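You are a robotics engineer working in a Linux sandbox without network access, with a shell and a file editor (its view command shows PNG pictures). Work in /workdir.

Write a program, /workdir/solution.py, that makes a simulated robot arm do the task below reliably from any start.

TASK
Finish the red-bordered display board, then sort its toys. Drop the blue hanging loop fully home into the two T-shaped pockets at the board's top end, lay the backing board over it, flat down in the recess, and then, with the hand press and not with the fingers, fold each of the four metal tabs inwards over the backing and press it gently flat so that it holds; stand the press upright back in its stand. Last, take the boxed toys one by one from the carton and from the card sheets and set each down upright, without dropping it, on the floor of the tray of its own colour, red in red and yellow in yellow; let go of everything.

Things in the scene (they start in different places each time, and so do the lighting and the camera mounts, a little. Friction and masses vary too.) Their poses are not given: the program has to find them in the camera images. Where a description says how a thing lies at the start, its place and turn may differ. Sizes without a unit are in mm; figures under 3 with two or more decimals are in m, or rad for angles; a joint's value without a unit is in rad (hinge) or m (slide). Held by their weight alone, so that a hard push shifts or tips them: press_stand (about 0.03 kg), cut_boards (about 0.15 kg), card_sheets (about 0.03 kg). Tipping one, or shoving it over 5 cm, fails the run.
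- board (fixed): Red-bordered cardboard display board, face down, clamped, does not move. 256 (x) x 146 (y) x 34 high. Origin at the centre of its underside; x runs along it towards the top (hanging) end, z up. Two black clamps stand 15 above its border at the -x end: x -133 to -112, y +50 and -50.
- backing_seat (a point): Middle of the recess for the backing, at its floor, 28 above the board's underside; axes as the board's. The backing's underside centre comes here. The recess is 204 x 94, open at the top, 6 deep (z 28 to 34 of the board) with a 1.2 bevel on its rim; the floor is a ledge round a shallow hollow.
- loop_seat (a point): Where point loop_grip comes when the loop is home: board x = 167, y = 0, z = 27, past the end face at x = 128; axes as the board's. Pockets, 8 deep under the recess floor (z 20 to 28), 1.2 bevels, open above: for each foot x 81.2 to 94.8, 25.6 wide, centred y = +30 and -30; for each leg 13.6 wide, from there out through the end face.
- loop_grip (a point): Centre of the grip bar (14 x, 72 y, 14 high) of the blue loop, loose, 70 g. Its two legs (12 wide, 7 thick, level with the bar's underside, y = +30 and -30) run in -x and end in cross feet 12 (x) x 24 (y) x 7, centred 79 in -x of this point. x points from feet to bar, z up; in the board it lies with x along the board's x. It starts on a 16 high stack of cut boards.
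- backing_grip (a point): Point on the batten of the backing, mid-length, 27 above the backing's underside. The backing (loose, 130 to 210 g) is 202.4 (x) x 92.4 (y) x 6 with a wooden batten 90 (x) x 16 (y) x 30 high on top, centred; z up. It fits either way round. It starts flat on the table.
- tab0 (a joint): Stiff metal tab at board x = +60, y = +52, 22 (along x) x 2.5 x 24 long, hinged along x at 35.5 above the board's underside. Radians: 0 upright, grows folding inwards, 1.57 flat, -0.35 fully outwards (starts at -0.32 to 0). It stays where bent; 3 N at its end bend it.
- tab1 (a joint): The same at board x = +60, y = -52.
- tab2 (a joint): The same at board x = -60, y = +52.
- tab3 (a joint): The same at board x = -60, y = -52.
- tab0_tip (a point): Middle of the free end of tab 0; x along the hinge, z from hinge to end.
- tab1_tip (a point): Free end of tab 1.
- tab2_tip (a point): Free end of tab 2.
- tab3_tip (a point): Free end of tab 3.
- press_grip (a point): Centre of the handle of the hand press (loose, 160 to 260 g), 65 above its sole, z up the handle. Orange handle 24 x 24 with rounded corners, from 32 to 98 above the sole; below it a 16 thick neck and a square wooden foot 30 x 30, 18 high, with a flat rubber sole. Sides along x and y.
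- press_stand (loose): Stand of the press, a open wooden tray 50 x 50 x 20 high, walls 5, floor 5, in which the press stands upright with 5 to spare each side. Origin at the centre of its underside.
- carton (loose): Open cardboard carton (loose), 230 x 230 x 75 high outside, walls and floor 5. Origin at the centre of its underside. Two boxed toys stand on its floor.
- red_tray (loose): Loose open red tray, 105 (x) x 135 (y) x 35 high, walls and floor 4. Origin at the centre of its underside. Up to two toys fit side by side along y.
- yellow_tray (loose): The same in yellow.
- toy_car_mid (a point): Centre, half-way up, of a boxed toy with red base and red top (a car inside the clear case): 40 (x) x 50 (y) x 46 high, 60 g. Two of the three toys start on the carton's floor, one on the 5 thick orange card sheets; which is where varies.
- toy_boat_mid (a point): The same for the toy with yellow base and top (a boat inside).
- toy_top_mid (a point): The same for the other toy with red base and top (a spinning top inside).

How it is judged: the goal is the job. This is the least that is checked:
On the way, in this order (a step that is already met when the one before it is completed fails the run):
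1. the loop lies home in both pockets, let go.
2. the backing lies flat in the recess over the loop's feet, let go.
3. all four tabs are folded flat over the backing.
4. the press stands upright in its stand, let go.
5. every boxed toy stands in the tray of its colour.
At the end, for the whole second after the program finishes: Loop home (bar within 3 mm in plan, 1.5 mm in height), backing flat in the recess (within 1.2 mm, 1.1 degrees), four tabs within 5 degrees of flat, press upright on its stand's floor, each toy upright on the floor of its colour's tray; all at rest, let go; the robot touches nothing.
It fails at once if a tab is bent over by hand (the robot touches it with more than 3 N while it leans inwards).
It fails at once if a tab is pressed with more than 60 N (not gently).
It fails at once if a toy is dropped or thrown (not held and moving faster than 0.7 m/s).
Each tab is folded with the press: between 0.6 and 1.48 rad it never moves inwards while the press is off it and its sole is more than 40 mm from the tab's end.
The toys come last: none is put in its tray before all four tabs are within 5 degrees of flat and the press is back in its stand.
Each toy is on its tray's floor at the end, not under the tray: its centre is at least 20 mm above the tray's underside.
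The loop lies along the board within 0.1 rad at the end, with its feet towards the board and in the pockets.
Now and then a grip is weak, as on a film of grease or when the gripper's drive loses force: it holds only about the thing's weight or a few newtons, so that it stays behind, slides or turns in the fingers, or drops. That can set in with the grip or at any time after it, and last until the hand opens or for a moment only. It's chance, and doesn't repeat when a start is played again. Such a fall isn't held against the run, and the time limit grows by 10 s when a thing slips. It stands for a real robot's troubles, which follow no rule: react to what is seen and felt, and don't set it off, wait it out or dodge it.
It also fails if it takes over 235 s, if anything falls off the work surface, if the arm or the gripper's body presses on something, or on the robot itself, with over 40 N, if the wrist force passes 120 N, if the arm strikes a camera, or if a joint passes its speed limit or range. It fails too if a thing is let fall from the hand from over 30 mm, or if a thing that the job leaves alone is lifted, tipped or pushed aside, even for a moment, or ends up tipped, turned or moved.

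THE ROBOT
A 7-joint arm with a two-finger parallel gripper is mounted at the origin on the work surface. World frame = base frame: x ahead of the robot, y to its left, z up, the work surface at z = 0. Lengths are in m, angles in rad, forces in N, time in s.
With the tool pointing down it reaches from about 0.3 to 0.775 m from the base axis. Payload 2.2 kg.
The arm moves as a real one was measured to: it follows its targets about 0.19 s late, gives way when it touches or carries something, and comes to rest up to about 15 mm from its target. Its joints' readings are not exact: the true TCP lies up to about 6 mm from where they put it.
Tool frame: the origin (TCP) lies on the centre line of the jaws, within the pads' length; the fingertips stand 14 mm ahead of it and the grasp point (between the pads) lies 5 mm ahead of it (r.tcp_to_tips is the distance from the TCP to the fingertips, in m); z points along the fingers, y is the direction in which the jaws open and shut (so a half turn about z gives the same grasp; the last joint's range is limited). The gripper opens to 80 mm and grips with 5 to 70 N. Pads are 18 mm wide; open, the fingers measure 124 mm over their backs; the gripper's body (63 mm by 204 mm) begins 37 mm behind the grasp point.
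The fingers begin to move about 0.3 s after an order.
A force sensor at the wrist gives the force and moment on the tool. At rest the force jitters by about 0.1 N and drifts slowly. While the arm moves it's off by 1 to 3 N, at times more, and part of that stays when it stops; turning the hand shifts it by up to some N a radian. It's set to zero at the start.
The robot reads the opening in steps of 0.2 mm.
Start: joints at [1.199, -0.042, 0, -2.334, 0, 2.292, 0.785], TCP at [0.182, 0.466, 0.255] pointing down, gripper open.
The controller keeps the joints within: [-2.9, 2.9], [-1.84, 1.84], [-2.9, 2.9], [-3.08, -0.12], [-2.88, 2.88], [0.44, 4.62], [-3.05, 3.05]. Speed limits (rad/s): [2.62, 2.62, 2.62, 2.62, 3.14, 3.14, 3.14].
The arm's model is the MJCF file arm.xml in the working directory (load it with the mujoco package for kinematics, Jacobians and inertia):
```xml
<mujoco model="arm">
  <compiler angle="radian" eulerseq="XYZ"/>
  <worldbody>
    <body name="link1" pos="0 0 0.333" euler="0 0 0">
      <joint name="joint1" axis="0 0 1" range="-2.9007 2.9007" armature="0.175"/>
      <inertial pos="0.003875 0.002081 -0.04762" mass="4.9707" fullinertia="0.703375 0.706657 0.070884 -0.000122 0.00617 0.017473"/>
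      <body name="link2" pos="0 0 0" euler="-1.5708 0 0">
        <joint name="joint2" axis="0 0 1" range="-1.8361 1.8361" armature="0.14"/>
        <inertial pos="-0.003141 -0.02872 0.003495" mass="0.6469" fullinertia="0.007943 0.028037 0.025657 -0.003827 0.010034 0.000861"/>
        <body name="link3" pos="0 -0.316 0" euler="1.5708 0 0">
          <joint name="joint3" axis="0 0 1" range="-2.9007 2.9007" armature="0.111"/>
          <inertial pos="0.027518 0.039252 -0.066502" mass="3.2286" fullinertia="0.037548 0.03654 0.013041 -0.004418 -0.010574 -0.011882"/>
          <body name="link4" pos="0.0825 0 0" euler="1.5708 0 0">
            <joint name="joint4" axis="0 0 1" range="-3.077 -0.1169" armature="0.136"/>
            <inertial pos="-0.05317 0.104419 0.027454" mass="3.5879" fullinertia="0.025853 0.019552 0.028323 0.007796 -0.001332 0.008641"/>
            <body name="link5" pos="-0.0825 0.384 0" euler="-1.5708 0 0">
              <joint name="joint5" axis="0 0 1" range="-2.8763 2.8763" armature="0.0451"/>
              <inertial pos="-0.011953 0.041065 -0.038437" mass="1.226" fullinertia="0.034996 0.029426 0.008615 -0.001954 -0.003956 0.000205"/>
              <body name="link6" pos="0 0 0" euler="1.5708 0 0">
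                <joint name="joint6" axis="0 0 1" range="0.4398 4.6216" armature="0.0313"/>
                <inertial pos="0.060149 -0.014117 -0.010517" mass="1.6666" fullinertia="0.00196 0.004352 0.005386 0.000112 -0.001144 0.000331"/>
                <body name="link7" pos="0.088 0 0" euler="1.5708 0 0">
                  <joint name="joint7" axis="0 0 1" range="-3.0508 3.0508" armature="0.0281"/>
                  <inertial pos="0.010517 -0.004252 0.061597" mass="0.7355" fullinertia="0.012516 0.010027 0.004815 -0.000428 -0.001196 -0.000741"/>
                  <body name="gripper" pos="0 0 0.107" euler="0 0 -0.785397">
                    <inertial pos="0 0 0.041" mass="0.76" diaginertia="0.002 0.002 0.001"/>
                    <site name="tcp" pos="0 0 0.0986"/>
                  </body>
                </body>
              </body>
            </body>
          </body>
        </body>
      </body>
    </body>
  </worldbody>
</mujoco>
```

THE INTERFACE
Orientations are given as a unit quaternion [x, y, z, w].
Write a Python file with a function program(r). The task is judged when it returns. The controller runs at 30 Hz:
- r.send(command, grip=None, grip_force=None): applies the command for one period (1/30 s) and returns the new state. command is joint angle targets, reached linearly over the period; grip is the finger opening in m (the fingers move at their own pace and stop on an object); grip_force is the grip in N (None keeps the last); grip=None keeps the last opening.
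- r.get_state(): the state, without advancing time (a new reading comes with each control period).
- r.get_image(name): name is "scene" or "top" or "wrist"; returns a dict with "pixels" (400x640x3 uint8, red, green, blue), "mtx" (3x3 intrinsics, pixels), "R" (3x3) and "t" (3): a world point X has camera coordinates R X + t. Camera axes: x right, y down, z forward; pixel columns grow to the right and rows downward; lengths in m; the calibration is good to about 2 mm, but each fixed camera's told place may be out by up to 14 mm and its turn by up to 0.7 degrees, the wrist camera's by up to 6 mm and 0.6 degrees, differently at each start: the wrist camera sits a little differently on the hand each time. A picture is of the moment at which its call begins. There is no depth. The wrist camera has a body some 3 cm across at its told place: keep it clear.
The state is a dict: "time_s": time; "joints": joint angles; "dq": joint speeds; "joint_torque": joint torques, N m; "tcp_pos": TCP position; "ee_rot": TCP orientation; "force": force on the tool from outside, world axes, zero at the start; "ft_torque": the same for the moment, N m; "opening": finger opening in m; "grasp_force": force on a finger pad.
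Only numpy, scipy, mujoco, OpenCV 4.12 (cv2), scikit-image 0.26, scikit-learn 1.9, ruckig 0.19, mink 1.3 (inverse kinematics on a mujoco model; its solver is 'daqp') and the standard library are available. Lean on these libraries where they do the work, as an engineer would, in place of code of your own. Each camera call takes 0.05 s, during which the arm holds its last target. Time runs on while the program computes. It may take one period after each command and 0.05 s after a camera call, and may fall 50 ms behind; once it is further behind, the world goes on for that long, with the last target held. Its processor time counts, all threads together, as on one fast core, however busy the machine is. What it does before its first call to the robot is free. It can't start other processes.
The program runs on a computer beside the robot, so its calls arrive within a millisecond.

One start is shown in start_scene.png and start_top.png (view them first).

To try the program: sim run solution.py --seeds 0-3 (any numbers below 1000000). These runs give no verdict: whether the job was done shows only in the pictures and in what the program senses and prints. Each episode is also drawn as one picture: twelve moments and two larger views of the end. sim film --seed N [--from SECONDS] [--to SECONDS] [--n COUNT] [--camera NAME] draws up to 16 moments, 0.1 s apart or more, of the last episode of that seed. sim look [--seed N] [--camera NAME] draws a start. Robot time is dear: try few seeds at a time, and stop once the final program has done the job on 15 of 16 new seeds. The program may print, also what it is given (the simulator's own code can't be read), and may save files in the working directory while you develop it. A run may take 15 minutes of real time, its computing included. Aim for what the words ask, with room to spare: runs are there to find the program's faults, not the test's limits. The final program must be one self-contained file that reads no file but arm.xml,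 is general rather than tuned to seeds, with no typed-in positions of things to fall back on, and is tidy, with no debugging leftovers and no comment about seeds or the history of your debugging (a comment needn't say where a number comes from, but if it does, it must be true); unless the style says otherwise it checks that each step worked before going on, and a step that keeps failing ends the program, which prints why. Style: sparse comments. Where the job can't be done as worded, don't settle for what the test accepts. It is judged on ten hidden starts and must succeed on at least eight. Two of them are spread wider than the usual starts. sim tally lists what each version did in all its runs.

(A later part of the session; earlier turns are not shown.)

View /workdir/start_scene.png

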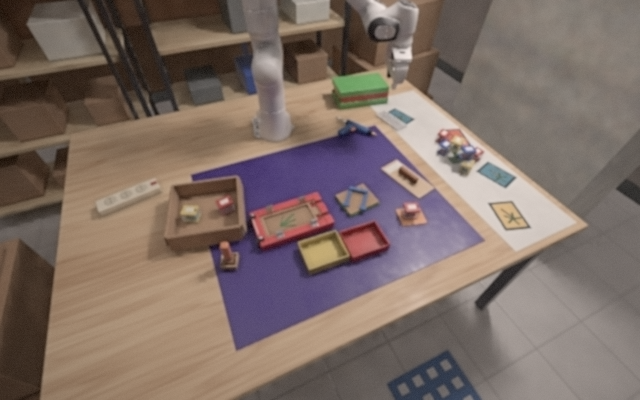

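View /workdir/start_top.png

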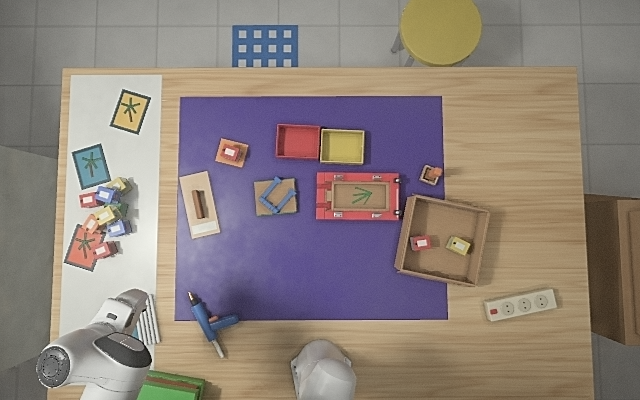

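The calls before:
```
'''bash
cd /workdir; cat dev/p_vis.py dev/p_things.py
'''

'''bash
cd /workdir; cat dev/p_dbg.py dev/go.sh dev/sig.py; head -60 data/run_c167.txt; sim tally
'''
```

```text


# ---------------------------------------------------------------- vision

RED, YELLOW, BLUE, WARM, ORANGE, LIGHT, PALE = range(7)


def channels(pixels):
    """Colour features, scaled so that a clear edge is a step of about one."""
    r, g, b = cv2.split(pixels)
    total = r + g + b
    gain = 10 / (cv2.blur(total, (5, 5)) + 200)
    return np.stack([(r - g) * gain, (2.7 * g - 1.2 * r - 1.5 * b) * gain, (np.minimum(g, b) - r) * gain,
                     (r - b) * gain, np.maximum(np.minimum(r - g, 0.1 * (r - g) + 3 * (g - b)), 0) * gain,
                     np.log(total + 60) * 4, np.log(np.minimum(g, b) + 20) * 3])


def told_camera(image):
    T = frame(image["t"])
    T[:3, :3] = image["R"]
    return inv(T)


def lattice(box, n):
    return np.stack(np.meshgrid(*np.linspace(*box, n).T), -1).reshape(-1, 3)


class View:
    """A picture with its camera pose and, for the wrist camera, the joints and the tool pose."""

    def __init__(self, image, camera, joints=None, tool=None):
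        self.K, self.camera, self.joints, self.tool = np.array(image["mtx"], float), camera, joints, tool
        pixels = image["pixels"].astype(np.float32)
        self.maps = channels(pixels)
        self.sharp = cv2.cvtColor(pixels, cv2.COLOR_RGB2YCrCb) / 50
        self.free = np.zeros(pixels.shape[:2], np.uint8)
        self.free[3:-3, 3:-3] = 1

    def project(self, points, camera=None):
        camera = self.camera if camera is None else camera
        c = (points - camera[:3, 3]) @ (camera[:3, :3] @ self.K.T)
        return c[..., :2] / np.maximum(c[..., 2:], 1e-3)

    def index(self, uv):
        h, w = self.free.shape
        return np.clip(uv[..., 1] + 0.5, 0, h - 1).astype(int), np.clip(uv[..., 0] + 0.5, 0, w - 1).astype(int)

    def hide(self, T, boxes):
        """Ignore the pixels covered by the boxes (low and high corner each) of a body with pose T."""
        for box in boxes:
            points = apply(T, lattice(box + [[-2 * MM], [2 * MM]], 4))
            points = points[apply(inv(self.camera), points)[:, 2] > 0.015]
            if len(points):
                cv2.fillConvexPoly(self.free, cv2.convexHull(self.project(points).astype(np.int32)), 0)

    def shows(self, points, channel, level, radius):
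        """Whether the channel exceeds `level` within about `radius` of each point."""
        far = cv2.distanceTransform((self.maps[channel] < level).astype(np.uint8), cv2.DIST_L2, 3)
        at = self.index(self.project(points))
        return far[at] * apply(inv(self.camera), points)[:, 2] / self.K[0, 0] <= radius


class Shape:
    """Points along the edges of a thing's faces, each with the colour step expected across it.

    `grain` (mm) is how far to each side of an edge the colours stay the same."""

    def __init__(self, grain, *parts):
        rows = np.vstack(parts)
        self.points, self.normals, self.faces = rows[:, :3] * MM, rows[:, 3:6], rows[:, 6:9]
        self.drop, self.channel, self.sign, self.exact = rows[:, 9] * MM, rows[:, 10].astype(int), rows[:, 11], rows[:, 12] > 0
        self.grain, self.radius = grain * MM, np.hypot(*self.points[:, :2].T).max()

    def visible(self, eye):
        return np.sum((eye - self.points) * self.faces, 1) > 0.15 * np.linalg.norm(eye)

    def outline(self, eye):
        """Where the colour changes as seen from `eye`: at the far end of an adjoining face, if that shows."""
        shows = np.sum((eye - self.points) * self.normals, 1) > 0
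        return self.points - (shows * self.drop)[:, None] * self.faces


def edge(a, b, z, channel, sign=1, drop=0, step=5, exact=True):
    """An edge from a to b (mm) of a face at height z, with the channel higher (sign 1), lower (-1) or either (0) on its left.

    `drop` is the depth of an adjoining face of the same colour; rounded edges are not `exact`."""
    a, b = np.array(a, float), np.array(b, float)
    length = np.linalg.norm(b - a)
    n = max(2, round(length / step))
    xy = a + (b - a) * (np.arange(n)[:, None] + 0.5) / n
    dx, dy = (b - a) / length
    return np.c_[xy, np.tile([z, dy, -dx, 0, 0, 0, 1, drop, channel, sign, exact], (n, 1))]


def rectangle(sx, sy, z, channel, at=(0, 0), **options):
    corners = np.array([(-1, -1), (1, -1), (1, 1), (-1, 1)]) * (sx / 2, sy / 2) + at
    return np.vstack([edge(corners[i - 1], corners[i], z, channel, **options) for i in range(4)])


def mapped(matrix, *parts):
    rows = np.vstack(parts)
    return np.c_[rows[:, :9] @ np.kron(np.eye(3), np.transpose(matrix)), rows[:, 9:]]


def mirrored(*parts):
    return np.vstack([*parts, mapped(np.diag([1, -1, 1]), *parts)])


def on_side(k, *parts):
    """Edges drawn as (across, up) at a distance z from the axis, moved to side k of four."""
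    return mapped(flat(0, 0, 0, k * np.pi / 2)[:3, :3] @ [(0, 0, 1), (1, 0, 0), (0, 1, 0)], *parts)


def signed(step, sign):
    return np.where(sign == 0, np.abs(step), step * sign.astype(step.dtype))


def match_edges(view, shape, T, reach):
    """Find each edge point within `reach` pixels: by its colour step if far, by the sharper brightness step if near.

    Returns the model points found, their pixels, their image normals and how many points were in view."""
    fine = reach < 3.5
    eye = apply(inv(T), view.camera[:3, 3])
    points = shape.points if fine else shape.outline(eye)
    uv = view.project(apply(T, points))
    along = view.project(apply(T, points + np.cross(shape.faces, shape.normals) * MM)) - uv
    along /= np.linalg.norm(along, axis=1, keepdims=True) + 1e-9
    seen = (view.free[view.index(uv)] > 0) & shape.visible(eye) & (shape.exact | (not fine))
    points, uv, along = points[seen], uv[seen], along[seen]
    if not seen.any():
        return points, uv, along, 0
    normal = along[:, ::-1] * (-1, 1)
    span = 3 if fine else 6
    s = np.arange(-2 * reach - span / 2 - 1, 2 * reach + span / 2 + 1.5) / 2
    at = uv[:, None] + s[:, None] * normal[:, None] + np.array([-1, 0, 1])[:, None, None, None] * along[:, None]
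    if fine:
        profile = cv2.remap(view.sharp, at.reshape(-1, len(s), 2).astype(np.float32), None, cv2.INTER_LINEAR)
        profile = profile.reshape(3, -1, len(s), 3).mean(0)
        step = np.linalg.norm(profile[:, :-span] - profile[:, span:], axis=2)
    else:
        layer = np.broadcast_to(shape.channel[seen, None], at.shape[:3])
        profile = map_coordinates(view.maps, [layer, at[..., 1], at[..., 0]], order=1, mode="nearest").mean(0)
        step = signed(profile[:, :-span] - profile[:, span:], shape.sign[seen, None])
    s = (s[:-span] + s[span:]) / 2
    peak = (step[:, 1:-1] >= step[:, :-2]) & (step[:, 1:-1] > step[:, 2:])
    merit = peak * step[:, 1:-1] / (1 + (s[1:-1] / reach) ** 2)
    rows, best = np.arange(len(uv)), merit.argmax(1) + 1
    a, b, c = (step[rows, best + k] for k in (-1, 0, 1))
    offset = s[best] + 0.25 * (a - c) / np.minimum(a - 2 * b + c, -1e-6)
    good = merit.max(1) > 0.12
    return points[good], (uv + offset[:, None] * normal)[good], normal[good], len(uv)


def misfit(view, T, match, camera=None):
    return np.sum((view.project(apply(T, match[0]), camera) - match[1]) * match[2], 1)


def robust(r):
    return np.sign(r) * np.sqrt(np.log1p(r * r))


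def agreement(view, shape, T):
    """Share of the edge points in view that show their colour step where the pose puts them."""
    match = match_edges(view, shape, T, 4)
    return np.sum(np.abs(misfit(view, T, match)) < 3) / max(12, match[3])


def fit(views, shape, T, slack, axes=None, reaches=(8, 4, 3, 2)):
    """Refine a pose on the edges; `slack` is its expected error (mm, degrees) along and about the frame `axes`."""
    axes = frame(T[:3, 3]) if axes is None else axes
    local, slack = inv(axes) @ T, np.r_[np.multiply(slack[:3], MM), np.radians(slack[3:])]

    def pose(x):
        return axes @ frame(x[:3] * slack[:3], x[3:] * slack[3:]) @ local

    def errors(x):
        return np.concatenate([robust(misfit(v, pose(x), m) * 3 / reach) for v, m in zip(views, matches)] + [x])

    x = np.zeros(6)
    for reach in reaches:
        matches = [match_edges(view, shape, pose(x), reach) for view in views]
        x = least_squares(errors, x, method="lm", max_nfev=60, xtol=1e-3, ftol=1e-4).x
    return pose(x)


def scores(view, shape, poses, grain, count):
    """Mean colour step over about `count` edge points, taken `grain` to each side, for many poses at once."""
    pick = np.unique(np.linspace(0, len(shape.points) - 1, count).astype(int))
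    points, normals, faces = (a[pick].T.astype(np.float32) for a in (shape.points, shape.normals, shape.faces))
    R, p = poses[:, :3, :3], poses[:, :3, 3] - view.camera[:3, 3]
    eye = -np.einsum("ni,nij->nj", p, R).astype(np.float32)
    visible = eye @ faces - np.sum(points * faces, 0) > 0.15 * np.linalg.norm(eye, axis=1, keepdims=True)
    drop = (eye @ normals > np.sum(points * normals, 0)) * shape.drop[pick].astype(np.float32)
    A = view.K @ view.camera[:3, :3].T
    R, p = (A @ R).astype(np.float32), (p @ A.T).astype(np.float32)
    centre = R @ points + p[..., None] - (R @ faces) * drop[:, None]
    across = R @ normals * np.float32(grain)
    step, seen = 0, visible
    for side in (1, -1):
        c = centre - side * across
        at = view.index((c[:, :2] / np.maximum(c[:, 2:], 1e-3)).swapaxes(1, 2))
        step, seen = step + side * view.maps[(shape.channel[pick], *at)], seen & (view.free[at] > 0)
    return np.sum(np.tanh(1.5 * signed(step, shape.sign[pick])) * seen, 1) / np.maximum(visible.sum(1), 0.35 * len(pick))


def spread(bases, shifts, yaws):
    """Every base pose with every level shift and every turn about its own upright."""
    poses = np.tile(bases[:, None, None], (1, len(shifts), len(yaws), 1, 1))
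    poses[..., :3, :3] = Rotation.from_rotvec(np.outer(yaws, UP)).as_matrix() @ poses[..., :3, :3]
    poses[..., :2, 3] += shifts[:, None]
    return poses.reshape(-1, 4, 4)


def grid(half_x, half_y, step):
    xs, ys = (step * np.arange(-round(h / step), round(h / step) + 1) for h in (half_x, half_y))
    return np.stack(np.meshgrid(xs, ys), -1).reshape(-1, 2)


def search(view, shape, base, shifts, turn):
    """Best pose among `base` with the level shifts and turned by up to `turn`; returns it with its score."""
    grain = shape.grain
    swing = min(1.5 * grain / shape.radius, 0.3)
    poses = spread(base[None], shifts, swing * np.arange(-round(turn / swing), round(turn / swing) + 1))
    for count, keep in ((23, 2000), (70, 25)):
        poses = poses[np.argsort(-scores(view, shape, poses, grain, count))[:keep]]
    for scale, keep in ((0.45, 4), (0.2, 1)):
        poses = spread(poses, grid(2, 2, 1) * scale * grain, np.arange(-2, 3) * swing * scale * 0.6)
        score = scores(view, shape, poses, grain, 70) + scores(view, shape, poses, grain * 0.45, 70)
        poses = poses[np.argsort(-score)[:keep]]
    return poses[0], score.max() / 2


# ---------------------------------------------------------------- things (sizes in mm)

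def block(sx, sy, z0, z1, x=0, y=0):
    return np.array([(x - sx / 2, y - sy / 2, z0), (x + sx / 2, y + sy / 2, z1)]) * MM


def tab_plate(x):
    return np.vstack([edge((x + 13, 57), (x + 13, 66), 34.8, RED, sign=-1, step=4),
                      edge((x + 13, 66), (x - 13, 66), 34.8, RED, sign=-1, step=4),
                      edge((x - 13, 66), (x - 13, 57), 34.8, RED, sign=-1, step=4)])


class Thing:
    """A rigid thing: its edges, the boxes that bound it, and a colour cue (channel, level, height, radius) near its origin."""

    def __init__(self, name, shape, boxes, cue, rest=0, symmetry=1, mass=0.0, all_round=None, close_up=None):
        self.name, self.shape, self.boxes, self.cue = name, shape, boxes, cue
        self.all_round, self.close_up = all_round or shape, close_up or shape
        self.rest, self.symmetry, self.mass = rest * MM, symmetry, mass
        self.middle = (np.min(boxes, (0, 1)) + np.max(boxes, (0, 1))) / 2
        self.pose = None

    @property
    def centre(self):
        return apply(self.pose, self.middle)

    def gap(self, points):
        """Level distance of the points from the nearest box."""
        return np.min([plan_gap(points, self.pose, box) for box in self.boxes], 0)


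def top_of(T, box):
    return apply(T, lattice(box, 2))[:, 2].max()


def plan_gap(points, T, box):
    corners = apply(T, lattice(box, 2))
    level = flat(0, 0, 0, yaw_of(T) if abs(T[2, 0]) < 0.7 else np.arctan2(T[1, 1], T[0, 1]))[:2, :2]
    corners, points = corners[:, :2] @ level, points[..., :2] @ level
    return np.linalg.norm(np.maximum(np.maximum(corners.min(0) - points, points - corners.max(0)), 0), axis=-1)


TABS = [(60, 52), (-60, 52), (-60, -52), (60, -52)]
PRESSED_TAB = 36
BACKING_SEAT = flat(0, 0, 28 * MM)
LOOP_SEAT = flat(167 * MM, 0, 27 * MM)


def make_board():
    shape = Shape(9, mirrored(
        edge((128.2, 74), (-129, 74), 34, RED, drop=34), edge((128.2, 38), (128.2, 74), 34, RED, drop=34),
        edge((128.2, 0), (128.2, 22), 34, RED, drop=34), edge((-129, 38), (-129, 0), 34, RED, drop=34),
        edge((-44, 47), (44, 47), 34, RED, drop=6, exact=False), edge((-102, 0), (-102, 44), 34, RED, drop=6, exact=False),
        edge((-112, 42), (-112, 58), 49, LIGHT, sign=-1, step=2, exact=False), tab_plate(60), tab_plate(-60)))
    boxes = [block(256, 146, 0, 34)] + [block(22, 18, 34, 55, -122, y) for y in (50, -50)]
    return Thing("board", shape, boxes + [block(22, 12, 34, 60, x, y * 56 / 52) for x, y in TABS], (RED, 1.3, 34, 65))


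def make_loop():
    shape = Shape(5, mirrored(
        edge((7, 0), (7, 34), 6, BLUE, drop=13, step=3, exact=False), edge((6, 36), (-6, 36), 6, BLUE, drop=13, step=3, exact=False),
        edge((-7, 22), (-7, 0), 6, BLUE, drop=13, step=3, exact=False),
        edge((-10, 36), (-71, 36), 0, BLUE, drop=7, step=3), edge((-71, 24), (-10, 24), 0, BLUE, drop=7, step=3),
        edge((-73, 42), (-85, 42), 0, BLUE, drop=7, step=3), edge((-85, 42), (-85, 18), 0, BLUE, drop=7, step=3),
        edge((-85, 18), (-73, 18), 0, BLUE, drop=7, step=3)))
    boxes = [block(14, 72, -7, 7)] + [b for y in (30, -30) for b in (block(66, 12, -7, 0, -40, y), block(12, 24, -7, 0, -79, y))]
    return Thing("loop", shape, boxes, (BLUE, 0.1, 7, 8), rest=23, mass=0.07)


def make_backing():
    shape = Shape(7, rectangle(202.4, 92.4, 6, YELLOW), rectangle(88, 15, 36, LIGHT, sign=-1, drop=30, step=3, exact=False),
                  rectangle(30, 80, 6.1, WARM, sign=-1, at=(-75, 0)))
    return Thing("backing", shape, [block(202.4, 92.4, 0, 6), block(90, 16, 6, 36)], (WARM, 0.4, 36, 8), mass=0.17)


def make_press():
    side = [edge((12, 36), (12, 94), 10.5, ORANGE, drop=21, step=4), edge((-12, 94), (-12, 36), 10.5, ORANGE, drop=21, step=4),
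            edge((-9, 32.5), (9, 32.5), 11, ORANGE, step=4), edge((9, 98), (-9, 98), 10.5, ORANGE, drop=21, step=4),
            edge((15, 4), (15, 18), 15, WARM, drop=30, step=4), edge((-15, 18), (-15, 4), 15, WARM, drop=30, step=4),
            edge((-14, 4), (14, 4), 15, LIGHT, step=4)]
    shape = Shape(3.5, rectangle(23.5, 23.5, 97, ORANGE, step=2.5), *[on_side(k, *side) for k in range(4)])
    bands = [edge((-8, 36.5), (8, 36.5), 10.5, RED, step=1), edge((-12, 5.5), (12, 5.5), 14.5, LIGHT, step=1.5)]
    return Thing("press", shape, [block(30, 30, 0, 18), block(24, 24, 18, 98)], (ORANGE, 0.8, 96, 8), 5, 4, mass=0.21,
                 close_up=Shape(1, *[on_side(k, *bands) for k in range(4)]))


def make_stand(with_press=True):
    rim = rectangle(50, 50, 20, WARM, drop=20, step=3), rectangle(40, 40, 20, LIGHT, sign=-1, step=3)
    handle = rectangle(24, 24, 102, RED, drop=65, step=2, exact=False)
    shape, cue = (Shape(3.5, *rim, handle), (RED, 0.7, 102, 8)) if with_press else (Shape(3.5, *rim), (WARM, 0.3, 20, 30))
    return Thing("stand", shape, [block(50, 50, 0, 5)] + walls(50, 50, 5, 20), cue, symmetry=4)


def walls(sx, sy, thick, height):
    return ([block(thick, sy, 0, height, s * (sx - thick) / 2) for s in (1, -1)]
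            + [block(sx, thick, 0, height, 0, s * (sy - thick) / 2) for s in (1, -1)])


def make_carton():
    shape = Shape(5, rectangle(236, 236, 75, WARM, drop=75), rectangle(220, 220, 75, LIGHT, sign=-1),
                  rectangle(220, 220, 5, LIGHT, step=12, exact=False))
    return Thing("carton", shape, [block(230, 230, 0, 5)] + walls(234, 234, 7, 75), (WARM, 0.5, 5, 30), symmetry=4)


def make_card():
    """The card sheets; the box includes the toy on them."""
    shape = Shape(6, rectangle(75, 90, 5, WARM), rectangle(75, 90, 5, RED))
    return Thing("card sheets", shape, [block(75, 90, 0, 51)], (WARM, 0.5, 5, 35), symmetry=2)


def make_tray(name, colour):
    shape = Shape(9, rectangle(105, 135, 35, colour, drop=35))
    return Thing(name, shape, [block(105, 135, 0, 4)] + walls(105, 135, 4, 35), (colour, 0.6, 4, 15), symmetry=2)


def make_toy(colour):
    top = [rectangle(40, 50, 46, colour, drop=5, step=3), rectangle(18, 28, 46.2, PALE, step=1.7)]
    sides = [on_side(k, edge((-w, 40), (w, 40), d, colour, step=4), edge((w, 46), (-w, 46), d, colour, drop=2 * d, step=4),
                     edge((w, 4), (-w, 4), d, colour, step=4), rectangle(2 * w, 46, d, PALE, at=(0, 23), sign=0, step=4))
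             for k, (w, d) in enumerate([(25, 20), (20, 25)] * 2)]
    bottom = mapped(np.diag([1, -1, -1]), rectangle(40, 50, 0, colour, drop=4, step=4), rectangle(40, 50, 0, PALE, sign=0, step=3))
    name, level = ("red toy", 0.6) if colour == RED else ("yellow toy", 0.4)
    toy = Thing(name, Shape(4.5, *top), [block(40, 50, 0, 46)], (colour, level, 46, 25), 5, 2, 0.06, Shape(3, *top, *sides, bottom))
    toy.colour = colour
    return toy


def detect(view, thing, spots, base=None, turn=None):
    """Search for a thing with its origin over the level spots; returns the best pose and its score."""
    base = flat(0, 0, thing.rest) if base is None else base
    channel, level, height, radius = thing.cue
    points = np.c_[spots, np.zeros(len(spots))] + apply(base, height * MM * UP)
    spots = spots[view.shows(points, channel, level, radius * MM)]
    if not len(spots):
        return base, 0.0
    return search(view, thing.shape, base, spots, np.pi / thing.symmetry if turn is None else turn)


def detect_fallen(views, thing, spots, support):
    """Search for a thing that may lie any way up, or lean, with its middle over the spots; returns pose and score.

    `support` gives the height of what lies under level points."""
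    shape, rng = thing.all_round, np.random.default_rng(0)
    leans = [(0, 0, 0)] + [0.45 * np.array([x, y, 0]) for x, y in ((1, 0), (-1, 0), (0, 1), (0, -1))]
    lies = {1: [], 2: [(np.pi / 2, 0, 0), (0, np.pi / 2, 0), (np.pi, 0, 0)], 4: [(np.pi / 2, 0, 0)]}[thing.symmetry]
    centred = frame(-thing.middle)
    core = np.vstack([lattice(box.mean(0) + 0.6 * (box - box.mean(0)), 2) for box in thing.boxes]) - thing.middle
    radius = np.linalg.norm(shape.points - thing.middle, axis=1).max()
    yaws = np.linspace(0, 2 * np.pi, int(radius / shape.grain * 2.5) + 1)[1:]

    def best(poses, grain, count, keep, views=views):
        score = np.mean([scores(view, shape, poses @ centred, grain, count) for view in views], 0)
        if len(views) > 1:
            inside = np.einsum("nij,kj->nki", poses[:, :3, :3], core) + poses[:, None, :3, 3]
            score -= np.mean(inside[..., 2] < support(inside[..., :2]), 1)
        order = np.argsort(-score)[:keep]
        return poses[order], score[order]

    def candidates(base, chosen):
        base[2, 3] = -min(apply(base @ centred, lattice(box, 2))[:, 2].min() for box in thing.boxes)
        poses = spread(base[None], chosen, yaws)
        poses[:, 2, 3] += np.repeat(support(chosen), len(yaws))
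        return best(poses, 1.3 * shape.grain, 37, 250, views[:1])[0]

    results = []
    for lie in [(0, 0, 0)] + lies:
        found, promising = [], candidates(frame(rotvec=lie), spots)[:, :2, 3]
        nearby = spots[np.argsort(cdist(spots, promising).min(1))[:300]]
        for lean in leans:
            base = frame(rotvec=lean) @ frame(rotvec=lie)
            poses = candidates(base, nearby)
            # One view leaves the height open, so move the candidates along its rays.
            rays = poses[:, :3, 3] - views[0].camera[:3, 3]
            poses = np.tile(poses, (5, 1, 1))
            poses[:, :3, 3] += np.vstack([rays / rays[:, 2:] * dz * MM for dz in (-20, -10, 0, 10, 20)])
            found.append(best(poses[poses[:, 2, 3] > base[2, 3] - 4 * MM], 1.3 * shape.grain, 120, 12)[0])
        poses = np.vstack(found)
        for size, keep in ((1, 30), (0.8, 20), (0.6, 12), (0.4, 6), (0.25, 3), (0.15, 1)):
            tries = np.repeat(poses, 1000 // len(poses), 0)
            tries[:, :3, 3] += rng.normal(size=(len(tries), 3)) * (1, 1, 1.6) * size * shape.grain
            turns = Rotation.from_rotvec(rng.normal(size=(len(tries), 3)) * size * 1.3 * shape.grain / radius)
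            tries[:, :3, :3] = turns.as_matrix() @ tries[:, :3, :3]
            poses, score = best(np.vstack([poses, tries]), shape.grain * (0.3 + size), 120, keep)
        results.append((poses[0] @ centred, score[0]))
    DBG('fallen', np.array([r[1] for r in results]))
    return max(results, key=lambda result: result[1])


def open_spots(thing, others, room=0.01):
    """Grid over the part of the table within reach, without the places of the other things."""
    spots = grid(0.3, 0.56, 1.3 * thing.shape.grain) + (0.52, 0)
    spots = spots[np.abs(np.linalg.norm(spots, axis=1) - 0.54) < 0.28]
    for other in others:
        spots = spots[other.gap(spots) > room]
    return spots


class Scene:
    """The things with their rough poses, from the overhead view. The toys are left to the wrist camera."""

    def __init__(self, view):
        self.view, self.things = view, []
        self.board = self.claim(make_board(), 0)
        self.trays = {RED: self.claim(make_tray("red tray", RED), 0.04),
                      YELLOW: self.claim(make_tray("yellow tray", YELLOW), 0.04)}
        self.loop = self.claim(make_loop(), 0.01)
        self.backing = self.claim(make_backing(), 0.035)
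        self.carton = self.claim(make_carton(), 0.1)
        self.card = self.claim(make_card(), 0.04)
        self.stand = self.claim(make_stand(), 0.015)
        # Glare can bleach the card sheets, so keep the runners-up too.
        self.cards = [self.card]
        for _ in range(2):
            card = make_card()
            card.pose = detect(view, card, open_spots(card, self.things + self.cards, 0.04))[0]
            self.cards.append(card)
        self.press = make_press()
        self.press.pose = raised(self.stand.pose, self.press.rest)
        self.cut_boards = Thing("cut boards", None, [block(140, 150, 0, 16)], None)
        self.cut_boards.pose = flat(*self.loop.centre[:2], 0)
        self.things += [self.press, self.cut_boards]

    def relief(self, without):
        """A function that gives the height of the other things around one, under level points."""
        axes = [c + np.arange(-0.26, 0.26, 0.004) for c in without.centre[:2]]
        spots = np.stack(np.meshgrid(*axes, indexing="ij"), -1)
        height = np.zeros(spots.shape[:2])
        for thing in self.things:
            for box in thing.boxes if thing is not without else []:
                under = plan_gap(spots, thing.pose, box) == 0
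                height[under] = np.maximum(height[under], top_of(thing.pose, box))
        return RegularGridInterpolator(axes, height, "nearest", bounds_error=False, fill_value=0)

    def claim(self, thing, room):
        thing.pose, thing.score = detect(self.view, thing, open_spots(thing, self.things, room))
        if thing.score < 0.15:
            raise Failure(f"the overhead camera does not show the {thing.name}")
        self.things.append(thing)
        return thing
```

```text


import pickle, traceback, hashlib
np.set_printoptions(precision=2, suppress=True, linewidth=170)
_L = dict(log=[], ims=[], dbg=[], t=0)
def DBG(*a, view=None, shape=None, T=None):
    txt = '%6.1f ' % _L['t'] + ' '.join('%.3f' % x if isinstance(x, float) else str(x) for x in a)
    if view is not None:
        txt += ' #%d' % len(_L['dbg'])
        _L['dbg'].append((txt, [i for i, m in enumerate(_L['ims']) if m['s']['joints'] is view.joints or (m['n'] == 'wrist' and np.array_equal(m['s']['joints'], view.joints))][-1], view.camera.copy(), getattr(view, 'tool', None), T, view.project(apply(T, shape.outline(apply(inv(T), view.camera[:3, 3]))[shape.visible(apply(inv(T), view.camera[:3, 3]))]))))
    _L.setdefault('txt', []).append(txt)
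_program = program
def program(r):
    class W:
        def get_state(s): return r.get_state()
        def get_image(s, n):
            st = r.get_state(); im = r.get_image(n); _L['ims'].append(dict(im, s=st, n=n)); _L['t'] = st['time_s']; return im
        def send(s, c, **k):
            job = _L.get('job')
            if DROPS and job and job.held:
                name, delay = DROPS[0]
                if name in job.held.name:
                    if _L.get('since') is None: _L['since'] = _L['t']
                    if _L['t'] - _L['since'] > delay:
                        _L['until'] = _L['t'] + 0.35; _L['w'] = job.width + 0.004; DROPS.pop(0); _L['since'] = None; DBG('INJECT', name, job.arm.pose[:3, 3])
            if _L['t'] < _L.get('until', 0): k = dict(k, grip=_L['w'])
            if _L['t'] > 232: raise SystemError('late')
            st = r.send(c, **k); _L['log'].append((c, st, k)); _L['t'] = st['time_s']; return st
    _say = Handler.say
    Handler.say = lambda s, t: (_say(s, t), DBG('>>', t))
    _cal = Handler.calibrate
    def cal(s): _L['job'] = s; _cal(s)
    Handler.calibrate = cal
    try:
        _program(W())
    except Exception:
        traceback.print_exc()
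    name = 'data/run_%s' % hashlib.md5(np.round(_L['ims'][1]['R'], 3).tobytes()).hexdigest()[:4]
    print(name); _L.pop('job', None)
    for m in _L['ims']: m['pixels'] = cv2.imencode('.jpg', m['pixels'], [cv2.IMWRITE_JPEG_QUALITY, 97])[1]
    pickle.dump(_L, open(name + '.pkl', 'wb')); open(name + '.txt', 'w').write('\n'.join(_L.get('txt', [])) + '\n')
cd /workdir; f=dev/dbg$3.py; cat dev/p_arm.py dev/p_vis.py dev/p_things.py dev/p_job.py dev/p_dbg.py > $f; echo "DROPS = [$2]" >> $f; sim run $f --seeds $1
import pickle,sys,numpy as np
from plot import *
L=pickle.load(open(f'data/run_{sys.argv[1]}.pkl','rb'));a,b=float(sys.argv[2]),float(sys.argv[3])
S=[l[1] for l in L['log'] if a<=l[1]['time_s']<=b];g=lambda k:np.array([s[k] for s in S])
o=g('opening')*1e3
plot(g('time_s'),[('z',[g('tcp_pos')[:,2]*1e3]),('F',g('force').T),('Fz',[g('force')[:,2]]),('M',g('ft_torque').T),('open',[o]),('open fine',[np.clip(o-np.median(o),-1,1)]),('grasp',[g('grasp_force')])],sys.argv[4] if len(sys.argv)>4 else 'm.png',H=130)
  10.1 cal 5 0.162 [ -0.02   1.36   1.04  -1.53   7.22 -11.62  -5.31  -1.98  -3.03   1.25  -0.2    3.45  -1.49   0.72   4.37   3.5 ]
  11.8 refine loop 0.994 [0.64 1.96 0.  ] #0
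  15.5 closed loop 0.750 6.048
  15.5 >> the fingers missed the loop
  20.1 fallen [0.88]
  20.1 relocate loop 0.875 [663.93 245.24  22.75] [ 0. -0.  1.] #1
  20.1 relocate loop 0.875 [663.93 245.24  22.75] [ 0. -0.  1.] #2
  23.4 closed loop 13.750 50.000
  23.4 baseline -0.673 0.283 [-0.07  0.08 -0.51] #3
  23.9 inspect loop 6.784 1.204 0.271 4.670 SLID #4
  23.9 >> the grip on the loop is weak
  25.0 lower [ 0.61 -0.14 -5.77] -0.016
  27.6 refine loop 0.968 [0.55 1.08 0.  ] #5
  29.9 closed loop 13.750 49.975
  29.9 baseline -0.663 0.284 [ 0.24 -0.19 -0.59] #6
  30.4 inspect loop 0.248 1.017 0.980 49.977  #7
  31.1 inspect loop 0.096 0.988 0.995 49.976  #8
  32.7 inspect loop 0.420 0.707 0.948 49.977  #9
  33.5 inspect loop -0.039 0.795 0.996 49.976  #10
  35.3 lower [ 0.33 -0.99 -1.49] 2.725
  37.3 confirm loop 0.859 [ 1.62  0.57 -1.65] 1.167 #11
  37.3 >> the loop is home
  38.7 refine backing 0.877 [-1.39  0.35  0.  ] #12
  41.5 closed backing 15.750 49.999
  41.5 baseline -0.096 0.199 [-0.43  0.03 -0.79] #13
  41.9 inspect backing -0.043 1.028 0.991 49.999  #14
  42.8 inspect backing 0.119 0.895 0.984 49.999  #15
  44.8 inspect backing 0.543 0.965 0.969 50.000  #16
  45.5 inspect backing 0.228 1.013 0.995 49.998  #17
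  47.0 lower [ 0.04  0.72 -0.74] 7.330
  50.0 confirm backing 0.882 [ 0.78 -0.23 -0.63] 0.273 #18
  50.0 >> the backing lies in the recess
  51.5 refine stand 0.644 [-3.18  2.38  0.  ] #19
  54.2 closed press 23.500 49.936
  54.2 baseline 0.176 0.466 [0. 0. 0.] #20
  54.7 inspect press -0.494 0.869 0.967 49.941  #21
  55.5 inspect press -0.338 0.958 0.969 49.941  #22
  56.9 INJECT press [ 0.59 -0.11  0.15]
  57.3 inspect press 24.398 0.507 -0.193 0.000 SLID #23
  57.3 >> the press is slipping
  57.7 >> the press left the fingers
  61.8 fallen [0.53 0.52]
  61.8 relocate press 0.526 [604.67 -69.7    5.78] [0.05 0.68 0.74] #24
  61.8 relocate press 0.526 [604.67 -69.7    5.78] [0.05 0.68 0.74] #25
  61.8 >> moving the press to an open place
  65.6 closed press 24.000 49.425
  65.6 baseline -3.625 0.120 [0. 0. 0.] #26
  66.0 inspect press -6.875 0.000 0.000 49.481  #27
  66.9 inspect press -6.875 0.000 0.000 49.479  #28
  70.5 inspect press -6.875 0.000 0.000 49.451  #29
  72.8 lower [-0.02  0.59 -1.35] 1.684
  78.0 fallen [0.44 0.26]
  78.0 relocate press 0.440 [434.21 272.94  -2.32] [ 0.01 -0.02  1.  ] #30
  78.0 relocate press 0.440 [434.21 272.94  -2.32] [ 0.01 -0.02  1.  ] #31
  80.5 refine stand 1.000 [ 0.04 -0.09  0.  ] #32
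  83.7 closed press 23.500 49.258
  83.7 baseline 1.741 0.370 [0. 0. 0.] #33
  84.2 inspect press 0.078 1.001 0.997 49.266  #34
  85.0 inspect press 0.136 1.034 0.996 49.267  #35
  86.8 inspect press 0.235 1.057 0.996 49.266  #36
version 1, dev/ex1.py: 1 runs, on seeds 0; peak wrist force 1 N, highest fall 0 mm, largest shift of a thing to be left alone 0 mm
version 2, dev/ex2.py: 1 runs, on seeds 0; peak wrist force 0 N, highest fall 0 mm, largest shift of a thing to be left alone 0 mm
version 3, dev/ex2.py: 1 runs, on seeds 0; peak wrist force 2 N, highest fall 0 mm, largest shift of a thing to be left alone 0 mm
version 4, dev/dbg.py: 1 runs, on seeds 0; peak wrist force 8 N, highest fall 0 mm, largest shift of a thing to be left alone 0 mm
version 5, dev/dbg.py: 4 runs, on seeds 1-4; peak wrist force 21 N, highest fall 0 mm, largest shift of a thing to be left alone 0 mm
version 6, dev/dbg.py: 2 runs, on seeds 1-2; peak wrist force 33 N, highest fall 0 mm, largest shift of a thing to be left alone 0 mm
version 7, dev/dbg.py: 1 runs, on seeds 1; peak wrist force 20 N, highest fall 36 mm, largest shift of a thing to be left alone 0 mm
version 8, dev/dbgs.py: 1 runs, on seeds 4; peak wrist force 11 N, highest fall 0 mm, largest shift of a thing to be left alone 0 mm
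version 9, dev/dbg.py: 8 runs, on seeds 5-12; peak wrist force 15 N, highest fall 0 mm, largest shift of a thing to be left alone 0 mm
version 10, dev/dbg.py: 4 runs, on seeds 13-16; peak wrist force 22 N, highest fall 28 mm, largest shift of a thing to be left alone 0 mm
version 11, dev/dbg.py: 4 runs, on seeds 14-17; peak wrist force 14 N, highest fall 61 mm, largest shift of a thing to be left alone 0 mm
version 12, dev/dbg.py: 3 runs, on seeds 14,16-17; peak wrist force 18 N, highest fall 30 mm, largest shift of a thing to be left alone 0 mm
The program as it stands hasn't run.
```

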